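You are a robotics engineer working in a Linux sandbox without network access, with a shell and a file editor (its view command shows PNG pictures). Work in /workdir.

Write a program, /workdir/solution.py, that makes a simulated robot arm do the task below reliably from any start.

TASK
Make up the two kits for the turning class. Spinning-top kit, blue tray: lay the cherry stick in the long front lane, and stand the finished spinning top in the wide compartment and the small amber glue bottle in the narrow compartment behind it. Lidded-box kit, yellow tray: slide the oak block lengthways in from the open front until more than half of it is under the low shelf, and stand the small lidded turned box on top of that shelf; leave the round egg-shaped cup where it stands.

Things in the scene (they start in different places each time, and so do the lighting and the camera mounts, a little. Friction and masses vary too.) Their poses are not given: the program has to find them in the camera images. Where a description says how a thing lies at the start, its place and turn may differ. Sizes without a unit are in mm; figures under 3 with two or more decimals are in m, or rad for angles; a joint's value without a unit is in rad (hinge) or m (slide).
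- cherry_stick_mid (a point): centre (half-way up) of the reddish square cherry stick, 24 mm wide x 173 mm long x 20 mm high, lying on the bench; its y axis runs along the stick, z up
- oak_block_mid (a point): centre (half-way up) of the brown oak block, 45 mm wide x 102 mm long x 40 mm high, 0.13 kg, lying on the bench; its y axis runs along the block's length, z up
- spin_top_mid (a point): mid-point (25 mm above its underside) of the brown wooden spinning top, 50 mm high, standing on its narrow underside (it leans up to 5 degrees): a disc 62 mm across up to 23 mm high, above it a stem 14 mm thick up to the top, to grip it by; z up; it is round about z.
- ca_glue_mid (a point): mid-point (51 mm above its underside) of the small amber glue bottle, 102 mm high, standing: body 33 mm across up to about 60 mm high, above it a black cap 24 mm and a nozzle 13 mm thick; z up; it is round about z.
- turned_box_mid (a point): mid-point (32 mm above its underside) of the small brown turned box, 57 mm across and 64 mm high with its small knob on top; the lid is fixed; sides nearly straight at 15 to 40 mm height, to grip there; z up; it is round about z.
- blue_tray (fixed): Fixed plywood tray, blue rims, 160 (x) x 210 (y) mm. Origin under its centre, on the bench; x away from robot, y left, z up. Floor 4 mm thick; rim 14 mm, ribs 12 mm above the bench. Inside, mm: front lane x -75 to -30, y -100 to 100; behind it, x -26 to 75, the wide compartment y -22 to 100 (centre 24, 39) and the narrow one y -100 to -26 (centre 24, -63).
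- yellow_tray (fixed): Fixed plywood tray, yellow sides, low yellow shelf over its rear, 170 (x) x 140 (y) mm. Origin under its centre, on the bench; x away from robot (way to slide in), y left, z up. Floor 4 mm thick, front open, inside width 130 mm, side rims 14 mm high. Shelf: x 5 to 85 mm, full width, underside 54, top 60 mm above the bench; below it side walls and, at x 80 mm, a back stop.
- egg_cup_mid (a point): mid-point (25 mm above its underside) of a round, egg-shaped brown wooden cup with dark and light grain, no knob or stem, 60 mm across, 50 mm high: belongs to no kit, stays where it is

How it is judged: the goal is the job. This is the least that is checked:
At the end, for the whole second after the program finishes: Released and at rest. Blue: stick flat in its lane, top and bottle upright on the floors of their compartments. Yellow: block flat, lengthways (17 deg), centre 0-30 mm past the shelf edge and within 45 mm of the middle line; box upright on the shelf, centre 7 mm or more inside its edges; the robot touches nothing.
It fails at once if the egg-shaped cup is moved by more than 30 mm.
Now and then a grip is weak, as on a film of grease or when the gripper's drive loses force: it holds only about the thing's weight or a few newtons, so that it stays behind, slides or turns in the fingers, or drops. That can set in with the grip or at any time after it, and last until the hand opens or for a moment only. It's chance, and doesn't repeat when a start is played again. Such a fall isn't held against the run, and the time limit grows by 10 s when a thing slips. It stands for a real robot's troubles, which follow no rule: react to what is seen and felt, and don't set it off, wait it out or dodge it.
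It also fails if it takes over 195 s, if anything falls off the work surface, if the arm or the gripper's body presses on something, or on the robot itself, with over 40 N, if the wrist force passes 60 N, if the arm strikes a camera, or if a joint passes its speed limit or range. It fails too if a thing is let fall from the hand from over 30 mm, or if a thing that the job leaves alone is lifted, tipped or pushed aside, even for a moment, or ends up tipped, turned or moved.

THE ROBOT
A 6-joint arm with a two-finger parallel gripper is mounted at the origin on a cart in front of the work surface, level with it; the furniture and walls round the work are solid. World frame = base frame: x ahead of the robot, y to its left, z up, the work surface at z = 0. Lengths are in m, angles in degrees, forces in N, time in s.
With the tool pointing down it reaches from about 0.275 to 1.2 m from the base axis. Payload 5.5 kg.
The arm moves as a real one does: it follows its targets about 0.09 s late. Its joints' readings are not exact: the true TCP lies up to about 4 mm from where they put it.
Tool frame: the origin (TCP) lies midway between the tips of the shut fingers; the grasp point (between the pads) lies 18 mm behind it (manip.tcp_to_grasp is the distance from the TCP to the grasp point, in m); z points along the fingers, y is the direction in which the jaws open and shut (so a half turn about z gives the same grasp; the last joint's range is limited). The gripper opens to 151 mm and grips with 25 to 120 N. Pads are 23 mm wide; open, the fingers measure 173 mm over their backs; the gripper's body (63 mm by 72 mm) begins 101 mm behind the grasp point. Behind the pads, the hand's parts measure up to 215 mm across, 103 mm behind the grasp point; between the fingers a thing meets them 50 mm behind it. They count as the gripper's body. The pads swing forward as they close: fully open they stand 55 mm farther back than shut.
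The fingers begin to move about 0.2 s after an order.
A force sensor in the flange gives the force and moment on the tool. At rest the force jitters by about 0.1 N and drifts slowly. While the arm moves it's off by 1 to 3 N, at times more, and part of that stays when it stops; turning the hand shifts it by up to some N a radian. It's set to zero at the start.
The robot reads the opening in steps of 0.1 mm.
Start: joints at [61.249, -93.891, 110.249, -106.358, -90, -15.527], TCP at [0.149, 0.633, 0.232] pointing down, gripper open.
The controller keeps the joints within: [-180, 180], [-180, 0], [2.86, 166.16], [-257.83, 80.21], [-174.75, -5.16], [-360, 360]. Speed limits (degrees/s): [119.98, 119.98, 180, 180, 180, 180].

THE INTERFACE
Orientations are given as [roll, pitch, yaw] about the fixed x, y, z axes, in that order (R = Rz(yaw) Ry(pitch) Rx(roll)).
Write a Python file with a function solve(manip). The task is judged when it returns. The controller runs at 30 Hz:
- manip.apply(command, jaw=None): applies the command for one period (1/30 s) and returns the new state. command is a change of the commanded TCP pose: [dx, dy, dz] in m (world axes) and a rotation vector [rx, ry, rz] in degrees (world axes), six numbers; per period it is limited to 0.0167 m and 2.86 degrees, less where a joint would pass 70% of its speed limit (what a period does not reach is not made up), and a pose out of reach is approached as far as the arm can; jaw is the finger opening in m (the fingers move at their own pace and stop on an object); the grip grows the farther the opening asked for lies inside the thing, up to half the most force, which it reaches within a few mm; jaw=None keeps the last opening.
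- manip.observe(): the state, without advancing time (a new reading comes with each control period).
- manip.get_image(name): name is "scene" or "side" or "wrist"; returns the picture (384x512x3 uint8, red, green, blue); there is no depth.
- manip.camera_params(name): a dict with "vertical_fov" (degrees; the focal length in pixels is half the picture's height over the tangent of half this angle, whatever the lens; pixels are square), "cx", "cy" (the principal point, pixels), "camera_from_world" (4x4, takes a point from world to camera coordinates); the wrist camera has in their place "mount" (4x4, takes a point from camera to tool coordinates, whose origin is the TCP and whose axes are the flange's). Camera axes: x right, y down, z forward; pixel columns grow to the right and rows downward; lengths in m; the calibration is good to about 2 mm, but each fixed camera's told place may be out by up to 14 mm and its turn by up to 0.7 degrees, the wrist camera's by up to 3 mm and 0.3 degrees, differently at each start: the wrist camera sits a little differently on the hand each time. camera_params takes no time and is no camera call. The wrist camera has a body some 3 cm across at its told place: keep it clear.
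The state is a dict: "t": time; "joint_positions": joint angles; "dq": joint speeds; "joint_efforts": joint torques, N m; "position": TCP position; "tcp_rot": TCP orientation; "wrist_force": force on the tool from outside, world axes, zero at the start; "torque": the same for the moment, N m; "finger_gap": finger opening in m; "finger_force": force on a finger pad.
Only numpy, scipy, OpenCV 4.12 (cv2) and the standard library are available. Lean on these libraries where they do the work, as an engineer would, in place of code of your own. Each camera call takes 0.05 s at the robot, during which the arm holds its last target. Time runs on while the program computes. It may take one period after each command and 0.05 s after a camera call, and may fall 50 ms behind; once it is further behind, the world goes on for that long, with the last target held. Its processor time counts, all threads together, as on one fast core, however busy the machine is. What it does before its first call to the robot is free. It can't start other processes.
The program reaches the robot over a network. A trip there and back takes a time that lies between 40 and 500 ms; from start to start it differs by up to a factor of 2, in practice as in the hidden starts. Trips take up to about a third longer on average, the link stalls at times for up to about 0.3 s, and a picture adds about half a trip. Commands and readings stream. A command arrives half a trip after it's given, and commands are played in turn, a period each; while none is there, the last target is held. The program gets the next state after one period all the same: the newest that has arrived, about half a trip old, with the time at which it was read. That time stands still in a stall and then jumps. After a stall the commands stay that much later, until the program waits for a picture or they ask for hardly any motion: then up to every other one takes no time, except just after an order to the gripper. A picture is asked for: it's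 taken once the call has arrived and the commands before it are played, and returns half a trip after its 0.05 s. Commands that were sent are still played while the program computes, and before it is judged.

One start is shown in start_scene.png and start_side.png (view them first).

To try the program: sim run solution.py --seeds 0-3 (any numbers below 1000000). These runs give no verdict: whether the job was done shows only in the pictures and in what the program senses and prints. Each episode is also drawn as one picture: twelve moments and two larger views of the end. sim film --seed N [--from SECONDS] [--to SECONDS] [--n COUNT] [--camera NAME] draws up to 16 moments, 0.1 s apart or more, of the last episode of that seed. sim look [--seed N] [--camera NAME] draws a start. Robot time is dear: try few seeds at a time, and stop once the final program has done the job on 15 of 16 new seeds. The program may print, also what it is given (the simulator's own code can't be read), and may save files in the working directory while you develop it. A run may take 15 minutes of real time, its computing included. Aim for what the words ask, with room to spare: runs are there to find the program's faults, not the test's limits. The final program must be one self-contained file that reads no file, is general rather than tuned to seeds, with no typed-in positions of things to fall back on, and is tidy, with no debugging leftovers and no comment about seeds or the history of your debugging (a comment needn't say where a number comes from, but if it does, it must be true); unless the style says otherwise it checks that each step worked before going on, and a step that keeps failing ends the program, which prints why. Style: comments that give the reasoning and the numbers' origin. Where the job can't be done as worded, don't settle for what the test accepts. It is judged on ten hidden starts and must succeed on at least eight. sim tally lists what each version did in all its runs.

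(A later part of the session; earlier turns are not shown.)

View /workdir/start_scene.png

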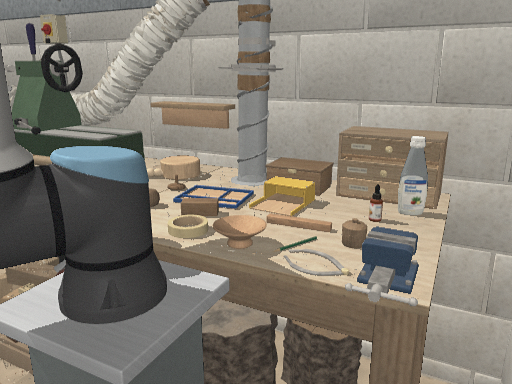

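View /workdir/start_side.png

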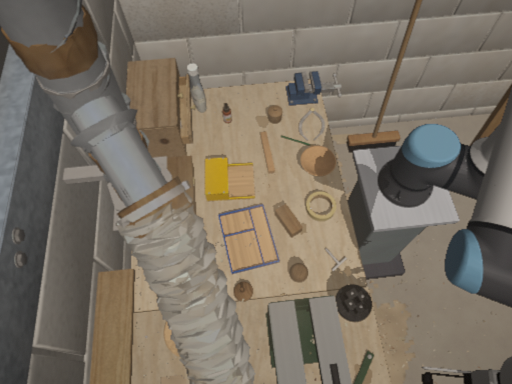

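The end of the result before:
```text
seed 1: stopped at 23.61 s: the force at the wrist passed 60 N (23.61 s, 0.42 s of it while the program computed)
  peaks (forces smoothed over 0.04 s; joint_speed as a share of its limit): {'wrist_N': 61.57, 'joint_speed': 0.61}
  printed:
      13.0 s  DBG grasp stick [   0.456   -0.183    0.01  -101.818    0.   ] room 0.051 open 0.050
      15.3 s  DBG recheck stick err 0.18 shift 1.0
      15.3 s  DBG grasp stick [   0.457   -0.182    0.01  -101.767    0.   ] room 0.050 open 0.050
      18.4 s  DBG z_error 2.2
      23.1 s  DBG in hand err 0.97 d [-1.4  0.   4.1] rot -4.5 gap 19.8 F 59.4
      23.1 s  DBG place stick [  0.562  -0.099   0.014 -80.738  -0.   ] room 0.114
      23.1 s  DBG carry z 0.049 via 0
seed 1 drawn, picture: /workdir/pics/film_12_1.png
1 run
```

```bash
cd /workdir; ls -tr data | tail -2; sim film --seed 1 --from 18 --to 23.6 --n 12 --camera wrist
```

```text
t59782837.pkl
t58550359.pkl
picture: /workdir/pics/part_0_1.png
```

View /workdir/pics/part_0_1.png

```bash
cd /workdir; ls -ltr data | tail -4
```

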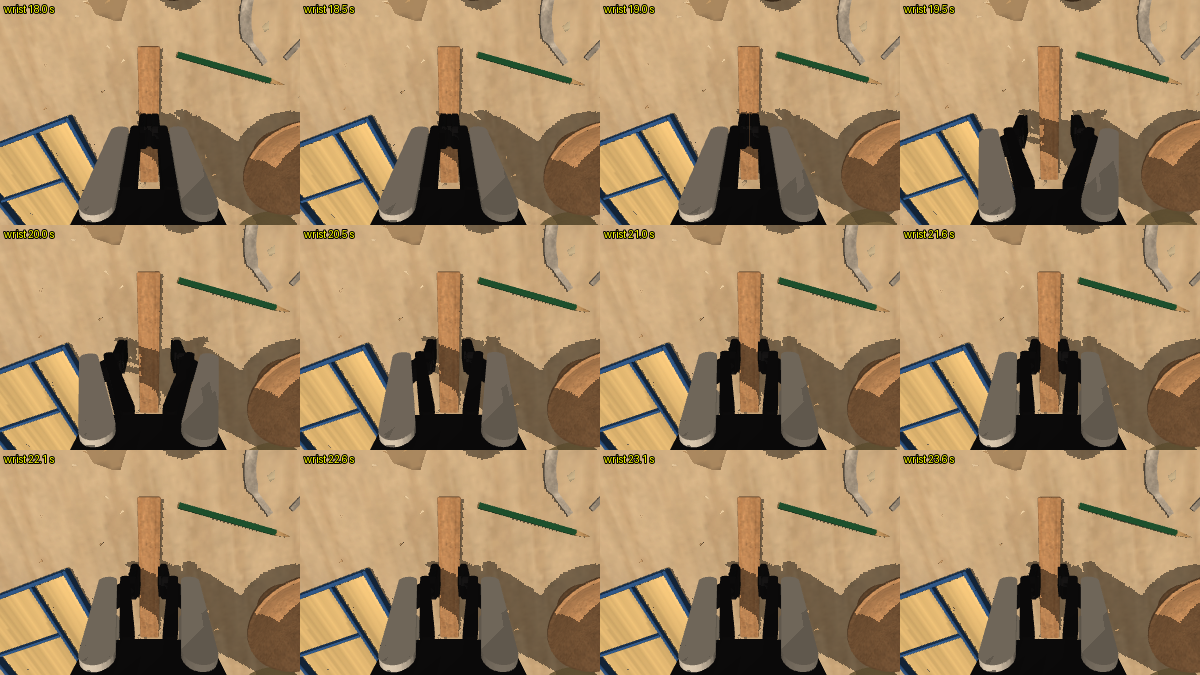

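```text
-rw-r--r-- 1 agent agent 6494061 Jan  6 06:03 t68564328.pkl
-rw-r--r-- 1 agent agent 6494061 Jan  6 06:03 t60724359.pkl
-rw-r--r-- 1 agent agent 6494061 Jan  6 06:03 t59782837.pkl
-rw-r--r-- 1 agent agent 6494061 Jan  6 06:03 t58550359.pkl
```

```bash
cd /workdir; cat > dev/rec.py <<'E'
import pickle, numpy as np, traceback, os
SRC=open('/workdir/solution.py').read()
class Proxy:
    def __init__(s,m): s.m=m; s.f=None; s.buf=[('par',m.camera_params('wrist'))]; s.tcp_to_grasp=m.tcp_to_grasp; s.hook=None
    def put(s,*x):
        s.buf.append(x)
        if s.f:
            for b in s.buf: pickle.dump(b,s.f)
            s.buf=[]; s.f.flush()
    def apply(s,c,jaw=None):
        if s.hook: c,jaw=s.hook(c,jaw)
        st=s.m.apply(c,jaw); s.put('st',list(c),jaw,st); return st
    def observe(s): return s.m.observe()
    def camera_params(s,n): return s.m.camera_params(n)
    def get_image(s,n):
        im=s.m.get_image(n)
        if not s.f:
            fn='/workdir/data/r%d.log'%(int(im.sum())%100000); s.f=open(fn,'wb'); print(fn)
        s.put('im',im,s.m.observe()); return im
G={}; exec(compile(SRC,'solution.py','exec'),G)
def solve(m,patch=None):
    np.set_printoptions(suppress=True)
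    p=Proxy(m)
    if patch: patch(G,p)
    try: G['solve'](p)
    except Exception: print(traceback.format_exc())
E
cat > dev/e1.py <<'E'
exec(open('/workdir/dev/rec.py').read().replace('def solve','def solve0'))
def patch(G,p):
    def grip(a,width):
        f0=a.force()
        a.set_jaw(width+.003,rate=.002); a.wait(lambda:False,.6)
        for k in list(np.arange(2,-7,-.5)):
            a.jaw=width+k*.001; a.wait(lambda:False,.45)
            f=a.force()-f0
            print(k,round(a.gap()*1e3,2),round(a.state['finger_force'],1),f.round(1),((a.measured(a.where[3])-a.where)[:3]*1e3).round(2))
            if f[2]>12:
                a.step(a.where+[0,0,.0003,0,0]); print(' up')
        a.move_z(a.where[2]+.01,max_force=100); a.settle(); print(a.gap(),a.state['finger_force'],a.force()-f0)
        raise G['Failure']('end')
    G['Arm'].grip=grip
def solve(m): solve0(m,patch)
E
sim run dev/e1.py --seeds 1
```

```text
seed 1: ran (31.42 s, 0.51 s of it while the program computed)
  peaks (forces smoothed over 0.04 s; joint_speed as a share of its limit): {'wrist_N': 15.39, 'joint_speed': 0.61}
  printed:
    /workdir/data/r58758.log
      13.0 s  DBG grasp stick [   0.456   -0.183    0.01  -101.818    0.   ] room 0.051 open 0.050
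      15.4 s  DBG recheck stick err 0.17 shift 1.0
      15.4 s  DBG grasp stick [   0.457   -0.182    0.01  -101.773    0.   ] room 0.050 open 0.050
      18.6 s  DBG z_error 2.2
    2.0 25.98 0.0 [-0.1 -0.1  0.6] [-0.01  0.02  0.  ]
    1.5 25.54 0.0 [ 0.1 -0.2  0.5] [-0.01 -0.01  0.01]
    1.0 24.98 0.0 [-0.  -0.5  0.6] [ 0.01 -0.    0.01]
    0.5 24.53 0.0 [ 0.1 -0.1  0.7] [0.01 0.   0.01]
    0.0 23.97 0.2 [ 0.4 -0.3  0.3] [ 0.04 -0.04  0.03]
    -0.5 23.63 5.3 [-0.2  0.5  2.4] [ 0.06 -0.03  0.06]
    -1.0 23.3 10.5 [-0.9  1.2  4.5] [ 0.1  -0.07  0.14]
    -1.5 22.96 15.8 [-1.8  2.1  7.1] [ 0.11 -0.04  0.18]
    -2.0 22.62 20.9 [-2.6  2.6  9.3] [ 0.12 -0.08  0.24]
    -2.5 22.29 26.0 [-3.6  3.7 11.8] [ 0.11 -0.07  0.26]
    -3.0 21.95 31.0 [-4.6  4.6 14.2] [ 0.14 -0.1   0.33]
     up
    -3.5 21.5 35.2 [-1.4  1.6  5.8] [ 0.1  -0.05  0.16]
    -4.0 21.17 40.1 [-2.3  2.2  8.1] [ 0.1  -0.06  0.2 ]
    -4.5 20.83 45.0 [-3.3  3.2 10.6] [ 0.14 -0.07  0.26]
    -5.0 20.5 49.7 [-4.4  4.1 13. ] [ 0.14 -0.08  0.31]
     up
    -5.5 20.05 53.6 [-1.1  1.3  4.9] [ 0.08 -0.06  0.13]
    -6.0 19.71 58.2 [-1.9  2.   7.4] [ 0.1  -0.05  0.18]
    -6.5 19.49 60.7 [-2.1  2.3  8.4] [ 0.1  -0.05  0.19]
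    0.019376 61.271685445681214 [ 0.0972342  -0.20129766 -0.08159103]
    stopped: end
seed 1 drawn, picture: /workdir/pics/film_13_1.png
1 run
```

```bash
cd /workdir; cat > dev/ed.py <<'E'
class Ed:
    def __init__(s,f='solution.py'): s.f=f; s.s=open(f).read()
    def rep(s,a,b):
        assert s.s.count(a)==1,(s.s.count(a),a); s.s=s.s.replace(a,b)
    def between(s,a,b,t):
        assert s.s.count(a)==1,(s.s.count(a),a); i=s.s.index(a); j=s.s.index(b,i+1) if b else len(s.s); s.s=s.s[:i]+t+s.s[j:]
    def save(s): open(s.f,'w').write(s.s)
E
PYTHONPATH=dev python3 - <<'E'
from ed import Ed
e=Ed()
e.between("    def grip(self","    def release",'''    def grip(self, width):
        """Close on a thing with about 28 N.

        Measured: the pads press with 10 N per mm that the order lies inside the thing,
        and give way by 0.065 mm per N. Meanwhile they swing forward and would press the
        thing into the bench, so the hand's target follows the arm as that lifts it.
        """
        order = width - 2 * MM
        self.set_jaw(width + 2 * MM, rate=2 * MM)
        for _ in range(4):
            self.set_jaw(order, rate=0.5 * MM)
            history, start = [], self.state["t"]
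            while self.state["t"] < start + 2:
                self.step(np.array([*self.where[:2], max(self.where[2], self.measured()[2] - 0.05 * MM), *self.where[3:]]))
                history.append((self.state["t"], self.gap()))
                earlier = [gap for t, gap in history if start + 0.3 < t < self.state["t"] - 0.12]
                if earlier and abs(earlier[-1] - self.gap()) < 0.12 * MM and self.gap() < order + 5 * MM:
                    break
            force = self.state["finger_force"]
            print("DBG grip", round(order / MM, 1), round(self.gap() / MM, 1), round(force, 1), self.force().round(1))
            if 22 < force < 40:
                self.holding = True
                return
            order = self.gap() + (0.065 * force - 2.8) * MM
            if abs(order - width) > 9 * MM:
                break
        raise Lost(f"no firm grip (gap {self.gap() / MM:.1f} mm, {force:.0f} N)")

''')
e.rep("self.holding = None     # finger gap at which a thing is held","self.holding = False")
e.rep("        self.holding = None\n","        self.holding = False\n")
e.rep("return self.holding is not None and self.gap() < self.holding - 2 * MM","return self.holding and self.state[\"finger_force\"] < 1 and self.gap() < self.jaw + 0.4 * MM")
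e.rep('''        if not self.wait(arrived, 2.0):
            # The controller does not make up motion that it clipped: go on from where the arm is.
            self.where = self.measured(self.where[3])
''','''        if not self.wait(arrived, 2.0):
            # The controller does not make up motion that it clipped: go on from where the arm is.
            # Errors under 1.5 mm are left alone, as they may be the arm's give under contact.
            actual = self.measured(self.where[3])
            if np.linalg.norm((actual - self.where)[:3]) > 1.5 * MM or abs(actual - self.where)[3:].max() > 0.3:
                self.where = actual
''')
e.rep('return pose(self.state["position"], yaw, pitch, roll)','return pose(self.state["position"] - self.z_error * UP, yaw, pitch, roll)')
e.rep("*(T[:3, 3] - self.z_error * UP), yaw","*T[:3, 3], yaw")
e.rep('''        arm.z_error += arm.where[2] - top
        arm.where[2] = top
''','''        arm.correct_height(top)
''')
e.rep("    def set_jaw(",'''    def correct_height(self, true_z):
        """Take the TCP to be at true_z. The camera's calibration had absorbed that error; take it out."""
        error = self.where[2] - true_z
        self.z_error += error
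        self.where[2] = true_z
        self.camera.mount[2, 3] -= error

    def set_jaw(''')
e.save()
E
sim run dev/rec.py --seeds 1
```

```text
seed 1: ran (86.13 s, 0.47 s of it while the program computed)
  peaks (forces smoothed over 0.04 s; joint_speed as a share of its limit): {'wrist_N': 14.9, 'joint_speed': 0.61}
  printed:
    /workdir/data/r58758.log
      13.0 s  DBG grasp stick [   0.456   -0.183    0.01  -101.818    0.   ] room 0.051 open 0.050
      15.4 s  DBG recheck stick err 0.18 shift 1.0
      15.4 s  DBG grasp stick [   0.457   -0.182    0.01  -101.779    0.   ] room 0.050 open 0.050
      18.6 s  DBG z_error 2.2
    DBG grip 22.0 22.6 20.5 [-6.8  8.6  3.8]
    DBG grip 21.2 22.1 28.8 [-6.6  8.4  3.4]
      21.8 s  DBG in hand err 1.21 d [-1.4 -0.   2.7] rot -4.6 gap 22.0 F 28.6
      21.8 s  DBG place stick [  0.562  -0.099   0.014 -80.738  -0.   ] room 0.114
      21.8 s  DBG carry z 0.049 via 0
      22.7 s  DBG in hand err 1.23 d [-1.4  0.   2.2] rot -5.1 gap 22.0 F 28.5
      23.9 s  DBG in hand err 1.23 d [-1.4 -0.   3.7] rot -4.2 gap 22.0 F 28.5
      26.1 s  DBG touch True dz 0.7 F [-9.4  7.7  7.1]
      28.0 s  DBG recheck stick err 0.21 shift 0.3
      28.0 s  stick home True [-52.7   0.2  14. ] 90.0
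      28.0 s  DBG grasp block [  0.48    0.132   0.013 -79.709   0.   ] room 0.054 open 0.071
      29.3 s  DBG recheck block err 0.55 shift 0.7
      29.3 s  DBG grasp block [  0.481   0.132   0.013 -79.479   0.   ] room 0.055 open 0.071
    DBG grip 43.0 43.9 33.5 [-7.9  6.1  3.4]
      32.2 s  DBG in hand err 0.84 d [-1.8  0.   3.8] rot -0.1 gap 43.9 F 33.6
      32.2 s  DBG place block [ 0.579  0.143  0.017 -1.845 -0.   ] room 0.048
      32.2 s  DBG carry z 0.098 via 0
      33.4 s  DBG in hand err 1.19 d [-2.   0.   3.7] rot 1.1 gap 43.9 F 33.6
      35.1 s  DBG in hand err 0.89 d [-1.8 -0.   3.8] rot 0.1 gap 43.9 F 33.5
      37.6 s  DBG touch True dz 0.8 F [-10.3   0.9   9.2]
      39.4 s  DBG recheck block err 0.59 shift 1.0
      47.0 s  DBG recheck block err 0.32 shift 2.7
      47.0 s  block home True [21.  -1.7 24. ] -0.0
      47.0 s  DBG grasp top [   0.586   -0.387    0.027 -180.       0.   ] room 0.053 open 0.038
      48.9 s  DBG recheck top err 0.51 shift 1.0
      48.9 s  DBG grasp top [   0.587   -0.386    0.027 -180.       0.   ] room 0.053 open 0.038
    DBG grip 10.0 10.5 16.5 [-0.5  8.   3.5]
    DBG grip 8.8 9.5 24.8 [-0.4  8.1  2.9]
      52.2 s  DBG in hand err 0.35 d [ 1.6  0.  -5.7] rot -0.7 gap 9.5 F 24.7
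      52.2 s  DBG place top [   0.632   -0.048    0.031 -180.      -0.   ] room 0.067
      52.2 s  DBG carry z 0.071 via 0
      53.2 s  DBG in hand err 0.39 d [ 1.9 -0.  -5.6] rot -2.1 gap 9.5 F 24.4
      55.3 s  DBG in hand err 0.40 d [ 2.1  0.  -5.8] rot -2.4 gap 9.5 F 24.4
      57.8 s  DBG touch True dz -0.0 F [-1.7  8.5  6.7]
      59.6 s  DBG recheck top err 0.49 shift 0.7
      59.6 s  top home True [23.8 38.4 29. ] 89.1
      59.6 s  DBG grasp bottle [   0.579    0.296    0.038 -180.       0.   ] room 0.038 open 0.059
      61.1 s  DBG recheck bottle err 0.94 shift 0.5
      61.1 s  DBG grasp bottle [   0.579    0.295    0.038 -180.       0.   ] room 0.038 open 0.059
    DBG grip 31.0 31.4 13.7 [0.1 7.6 1.8]
    DBG grip 29.4 30.4 30.4 [0.1 7.5 2. ]
      64.4 s  DBG in hand err 1.43 d [-5.6  0.  14.3] rot 1.8 gap 30.4 F 30.4
      64.4 s  DBG place bottle [   0.648   -0.149    0.042 -180.      -0.   ] room 0.072
      64.4 s  DBG carry z 0.123 via 0
      65.6 s  DBG in hand err 1.44 d [-6.3  0.  15.7] rot 1.9 gap 30.4 F 30.3
      68.2 s  DBG in hand err 1.39 d [-6.4  0.  15.9] rot 1.9 gap 30.4 F 30.3
      70.9 s  DBG touch True dz 0.4 F [-0.5  8.7  5.5]
      72.6 s  DBG recheck bottle err 0.95 shift 0.7
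      72.6 s  bottle home True [ 23.5 -62.6  55. ] 74.5
      72.6 s  DBG grasp box [   0.399   -0.332    0.011 -180.       0.   ] room 0.027 open 0.083
      74.0 s  DBG recheck box err 0.46 shift 1.1
      74.0 s  DBG grasp box [   0.4     -0.332    0.011 -180.       0.   ] room 0.028 open 0.083
    DBG grip 55.0 55.7 24.5 [-1.3 10.3  7.1]
      76.9 s  DBG in hand err 0.66 d [ 1.3 -0.  -4.7] rot 0.7 gap 55.7 F 24.7
      76.9 s  DBG place box [   0.68     0.14     0.071 -195.      -0.   ] room 0.025
      76.9 s  DBG carry z 0.096 via 0
      78.1 s  DBG in hand err 0.64 d [ 1.1 -0.  -4.3] rot 1.2 gap 55.7 F 24.8
      81.0 s  DBG in hand err 0.67 d [-0.   0.  -2.6] rot 2.1 gap 55.7 F 24.8
      83.0 s  DBG touch True dz 1.2 F [-3.2  6.5  7.6]
      84.8 s  DBG recheck box err 0.50 shift 1.6
      84.8 s  box home True [43.5 -1.5 92. ] 64.8
seed 1 drawn, picture: /workdir/pics/film_14_1.png
1 run
```

View /workdir/pics/film_14_1.png

```bash
cd /workdir; cat > dev/lg.py <<'E'
import sys,pickle,numpy as np
sys.path.insert(0,'/workdir')
from mont import mont
def read(fn):
    f=open(fn,'rb'); o=[]
    try:
        while 1: o.append(pickle.load(f))
    except EOFError: return o[0][1],[x[1:] for x in o if x[0]=='im'],[x[1:] for x in o if x[0]=='st']
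if __name__=='__main__':
    import cv2
    par,ims,log=read(sys.argv[1]); a,b=float(sys.argv[2]),float(sys.argv[3]); o=[]
    for im,s in ims:
        if a<=s['t']<=b:
            im=(255*(im/255)**.7).astype('u1')
            if len(sys.argv)>4: im=im[30:330,106:406].copy()
            cv2.putText(im,'%.1f'%s['t'],(5,20),0,.6,(255,0,0),2); o.append(im)
    mont(o,'m1.png',6 if len(sys.argv)>4 else 4)
E
python3 dev/lg.py data/r58758.log 14 100 c
```

View /workdir/m1.png

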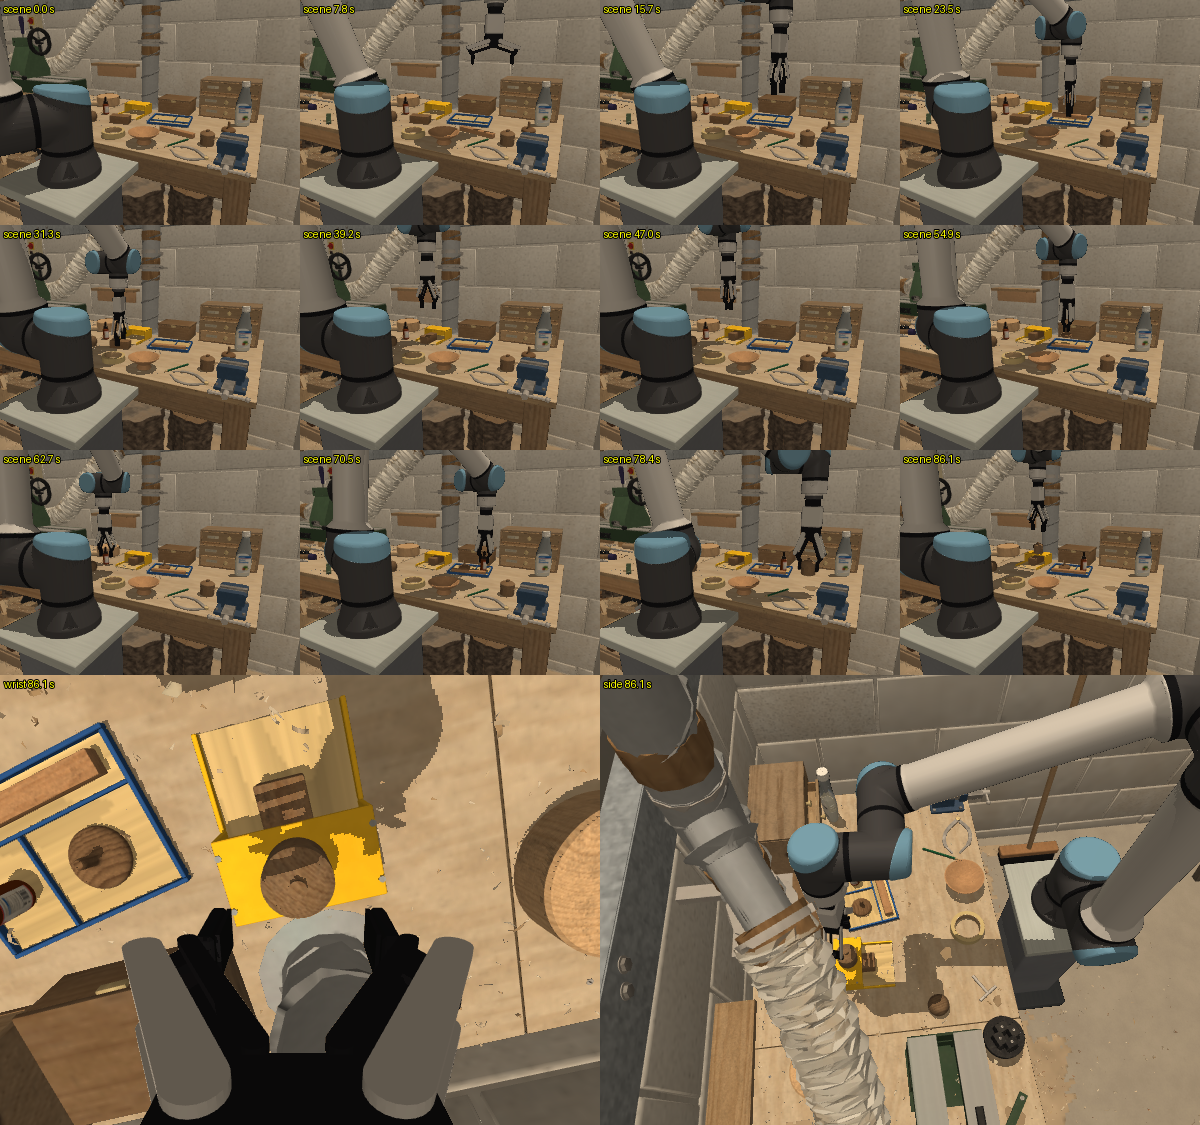

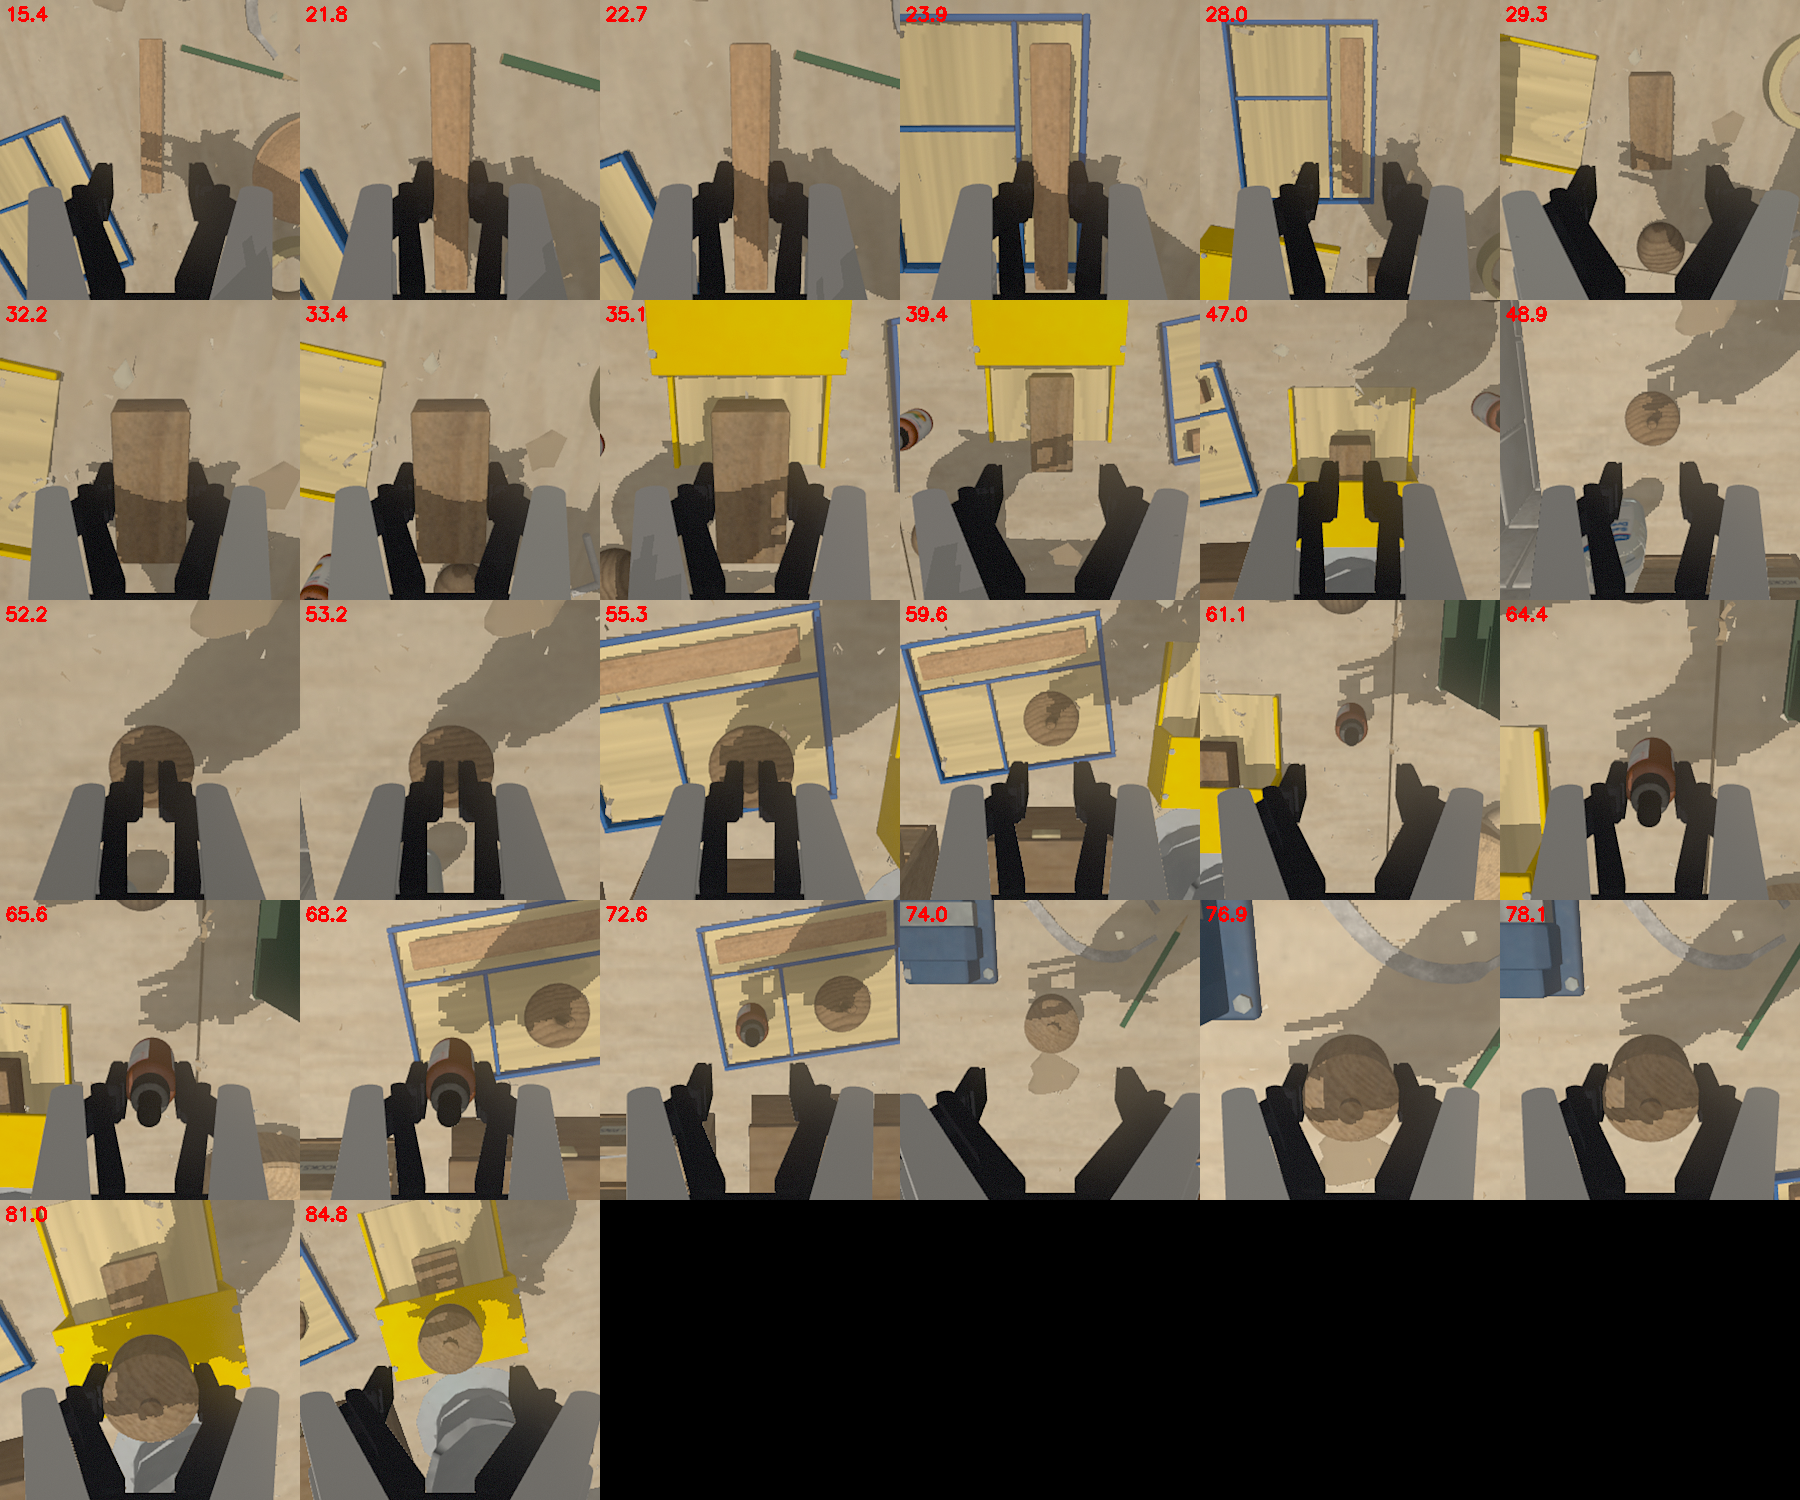

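```bash
cd /workdir; cat > dev/h.py <<'E'
import numpy as np, cv2, pickle
d=pickle.load(open('data/p0.pkl','rb'))
a=cv2.resize(d['side'][1][:,:280,::-1],None,fx=3,fy=3,interpolation=cv2.INTER_CUBIC)
b=cv2.resize(d['scene'][1][:,:320,::-1],None,fx=3,fy=3,interpolation=cv2.INTER_CUBIC)
cv2.imwrite('m1.png',np.hstack([a,b]))
# tool length from UR10e kinematics
from lg import read
par,ims,log=read('data/r58758.log')
def fk(q):
    T=np.eye(4); o=[]
    for t,dd,aa,al in zip(np.radians(q),[.1807,0,0,.17415,.11985,.11655],[0,-.6127,-.57155,0,0,0],np.radians([90,0,0,90,-90,0])):
        c,s,ca,sa=np.cos(t),np.sin(t),np.cos(al),np.sin(al)
        T=T@np.array([[c,-s*ca,s*sa,aa*c],[s,c*ca,-c*sa,aa*s],[0,sa,ca,dd],[0,0,0,1]]); o.append(T[:3,3]*[-1,-1,1])
    return np.array(o)
for i in (0,900,1800): print(fk(log[i][2]['joint_positions']).round(3)[2:],log[i][2]['position'])
f=np.array([l[2]['wrist_force'] for l in log]); t=np.array([l[2]['t'] for l in log])
for t0 in (18.5,26.1,37.6,57.8,70.9,83): print(t0,f[(t>t0-.3)&(t<t0+.5),2].round(0))
E
python3 dev/h.py
```

View /workdir/m1.png

```text
[[0.244 0.444 0.631]
 [0.091 0.528 0.631]
 [0.149 0.633 0.631]
 [0.149 0.633 0.514]] [0.14869807 0.63278341 0.23200517]
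[[ 0.347 -0.031  0.499]
 [ 0.362  0.143  0.499]
 [ 0.482  0.132  0.499]
 [ 0.482  0.132  0.382]] [0.48105095 0.13215835 0.09982189]
[[0.497 0.101 0.524]
 [0.462 0.272 0.524]
 [0.579 0.296 0.524]
 [0.579 0.296 0.408]] [0.57902044 0.29543337 0.12540172]
18.5 [ 0.  0.  1.  1.  0.  0.  0.  1.  1.  3.  7. 10. 11. 14. 15.  8.  2. -0.
 -0. -0.  0.  0.  0.]
26.1 [-0. -0. -0. -0. -0. -1. -0.  5.  7. 11. 13. 15.  5.  1.  1.  1.  1.  1.
 -1.  0.  0.  0.  0.  0.]
37.6 [-1. -1. -1. -1. -1. -1.  0.  2.  7.  9. 11. 13. 13.  6.  4.  3.  3.  2.
  3.  0.  0.  0.  0.  0.]
57.8 [ 0.  0.  0.  0.  0.  2.  4.  5.  7.  8.  9. 10.  6.  3.  2.  2.  2.  2.
  0.  1.  1.  1.  1.  1.]
70.9 [-0. -0. -0. -0.  1.  2.  4.  4.  6.  6.  7.  7.  4.  2.  2.  2.  2.  2.
  0.  0.  0.  0.  0.  0.]
83 [ 0.  1.  1.  1.  1.  2.  5.  8. 10. 10.  6.  2.  1.  0.  0.  1.  0.  0.
  0.  0.  0.]
```

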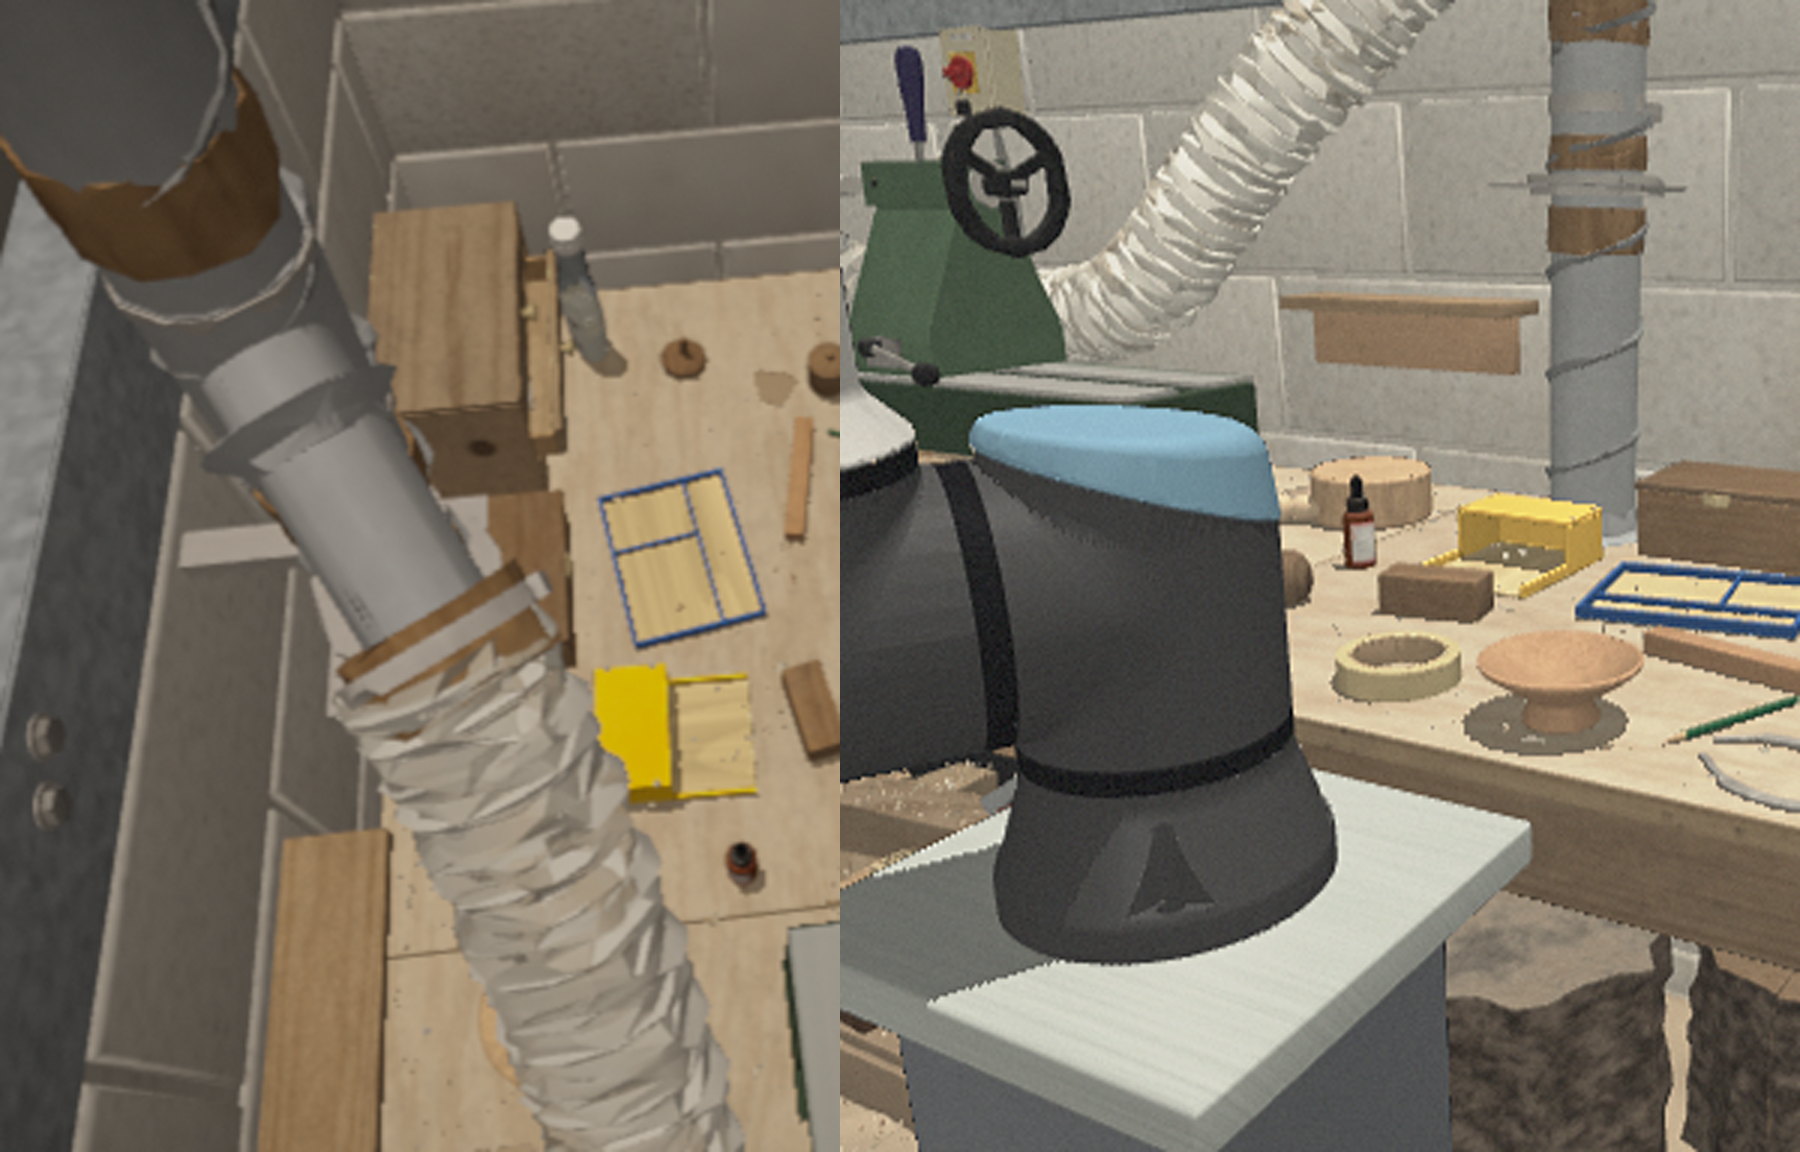

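```bash
cd /workdir; cat > dev/h2.py <<'E'
exec(open('dev/tri.py').read().split('def tri')[0])
side=np.array([(445,665),(495,770),(545,860),(580,950),(612,1050),(645,1140),(700,1300)])/3
S=np.array([np.interp(np.linspace(0,6,400),range(7),c) for c in side.T]).T
for uv in [(1130,305),(1185,215),(1250,125),(1310,55),(1355,10),(1430,-60),(1500,-125)]:
    o,r=ray('scene',(uv[0]-840)/3,uv[1]/3); b=[]
    for s in S:
        o2,r2=ray('side',*s); t=np.linalg.lstsq(np.c_[r,-r2],o2-o,rcond=None)[0]
        b.append((np.linalg.norm(o+t[0]*r-o2-t[1]*r2),o+t[0]*r,s*3,t))
    e=min(b,key=lambda x:x[0]); print(uv,e[0].round(3),e[1].round(3),e[2].round(),'r',(e[3][1]*102/3/388/1.03).round(3),(e[3][0]*62/3/415/1.1).round(3))
E
python3 dev/h2.py
```

```text
(1130, 305) 0.003 [0.637 0.657 0.267] [ 700. 1300.] r 0.084 0.073
(1185, 215) 0.0 [0.655 0.574 0.37 ] [ 657. 1175.] r 0.075 0.071
(1250, 125) 0.0 [0.675 0.484 0.467] [ 602. 1018.] r 0.068 0.069
(1310, 55) 0.0 [0.693 0.408 0.538] [551. 875.] r 0.063 0.068
(1355, 10) 0.0 [0.714 0.36  0.583] [500. 779.] r 0.061 0.068
(1430, -60) 0.032 [0.747 0.282 0.65 ] [445. 665.] r 0.059 0.067
(1500, -125) 0.128 [0.775 0.21  0.71 ] [445. 665.] r 0.057 0.067
```

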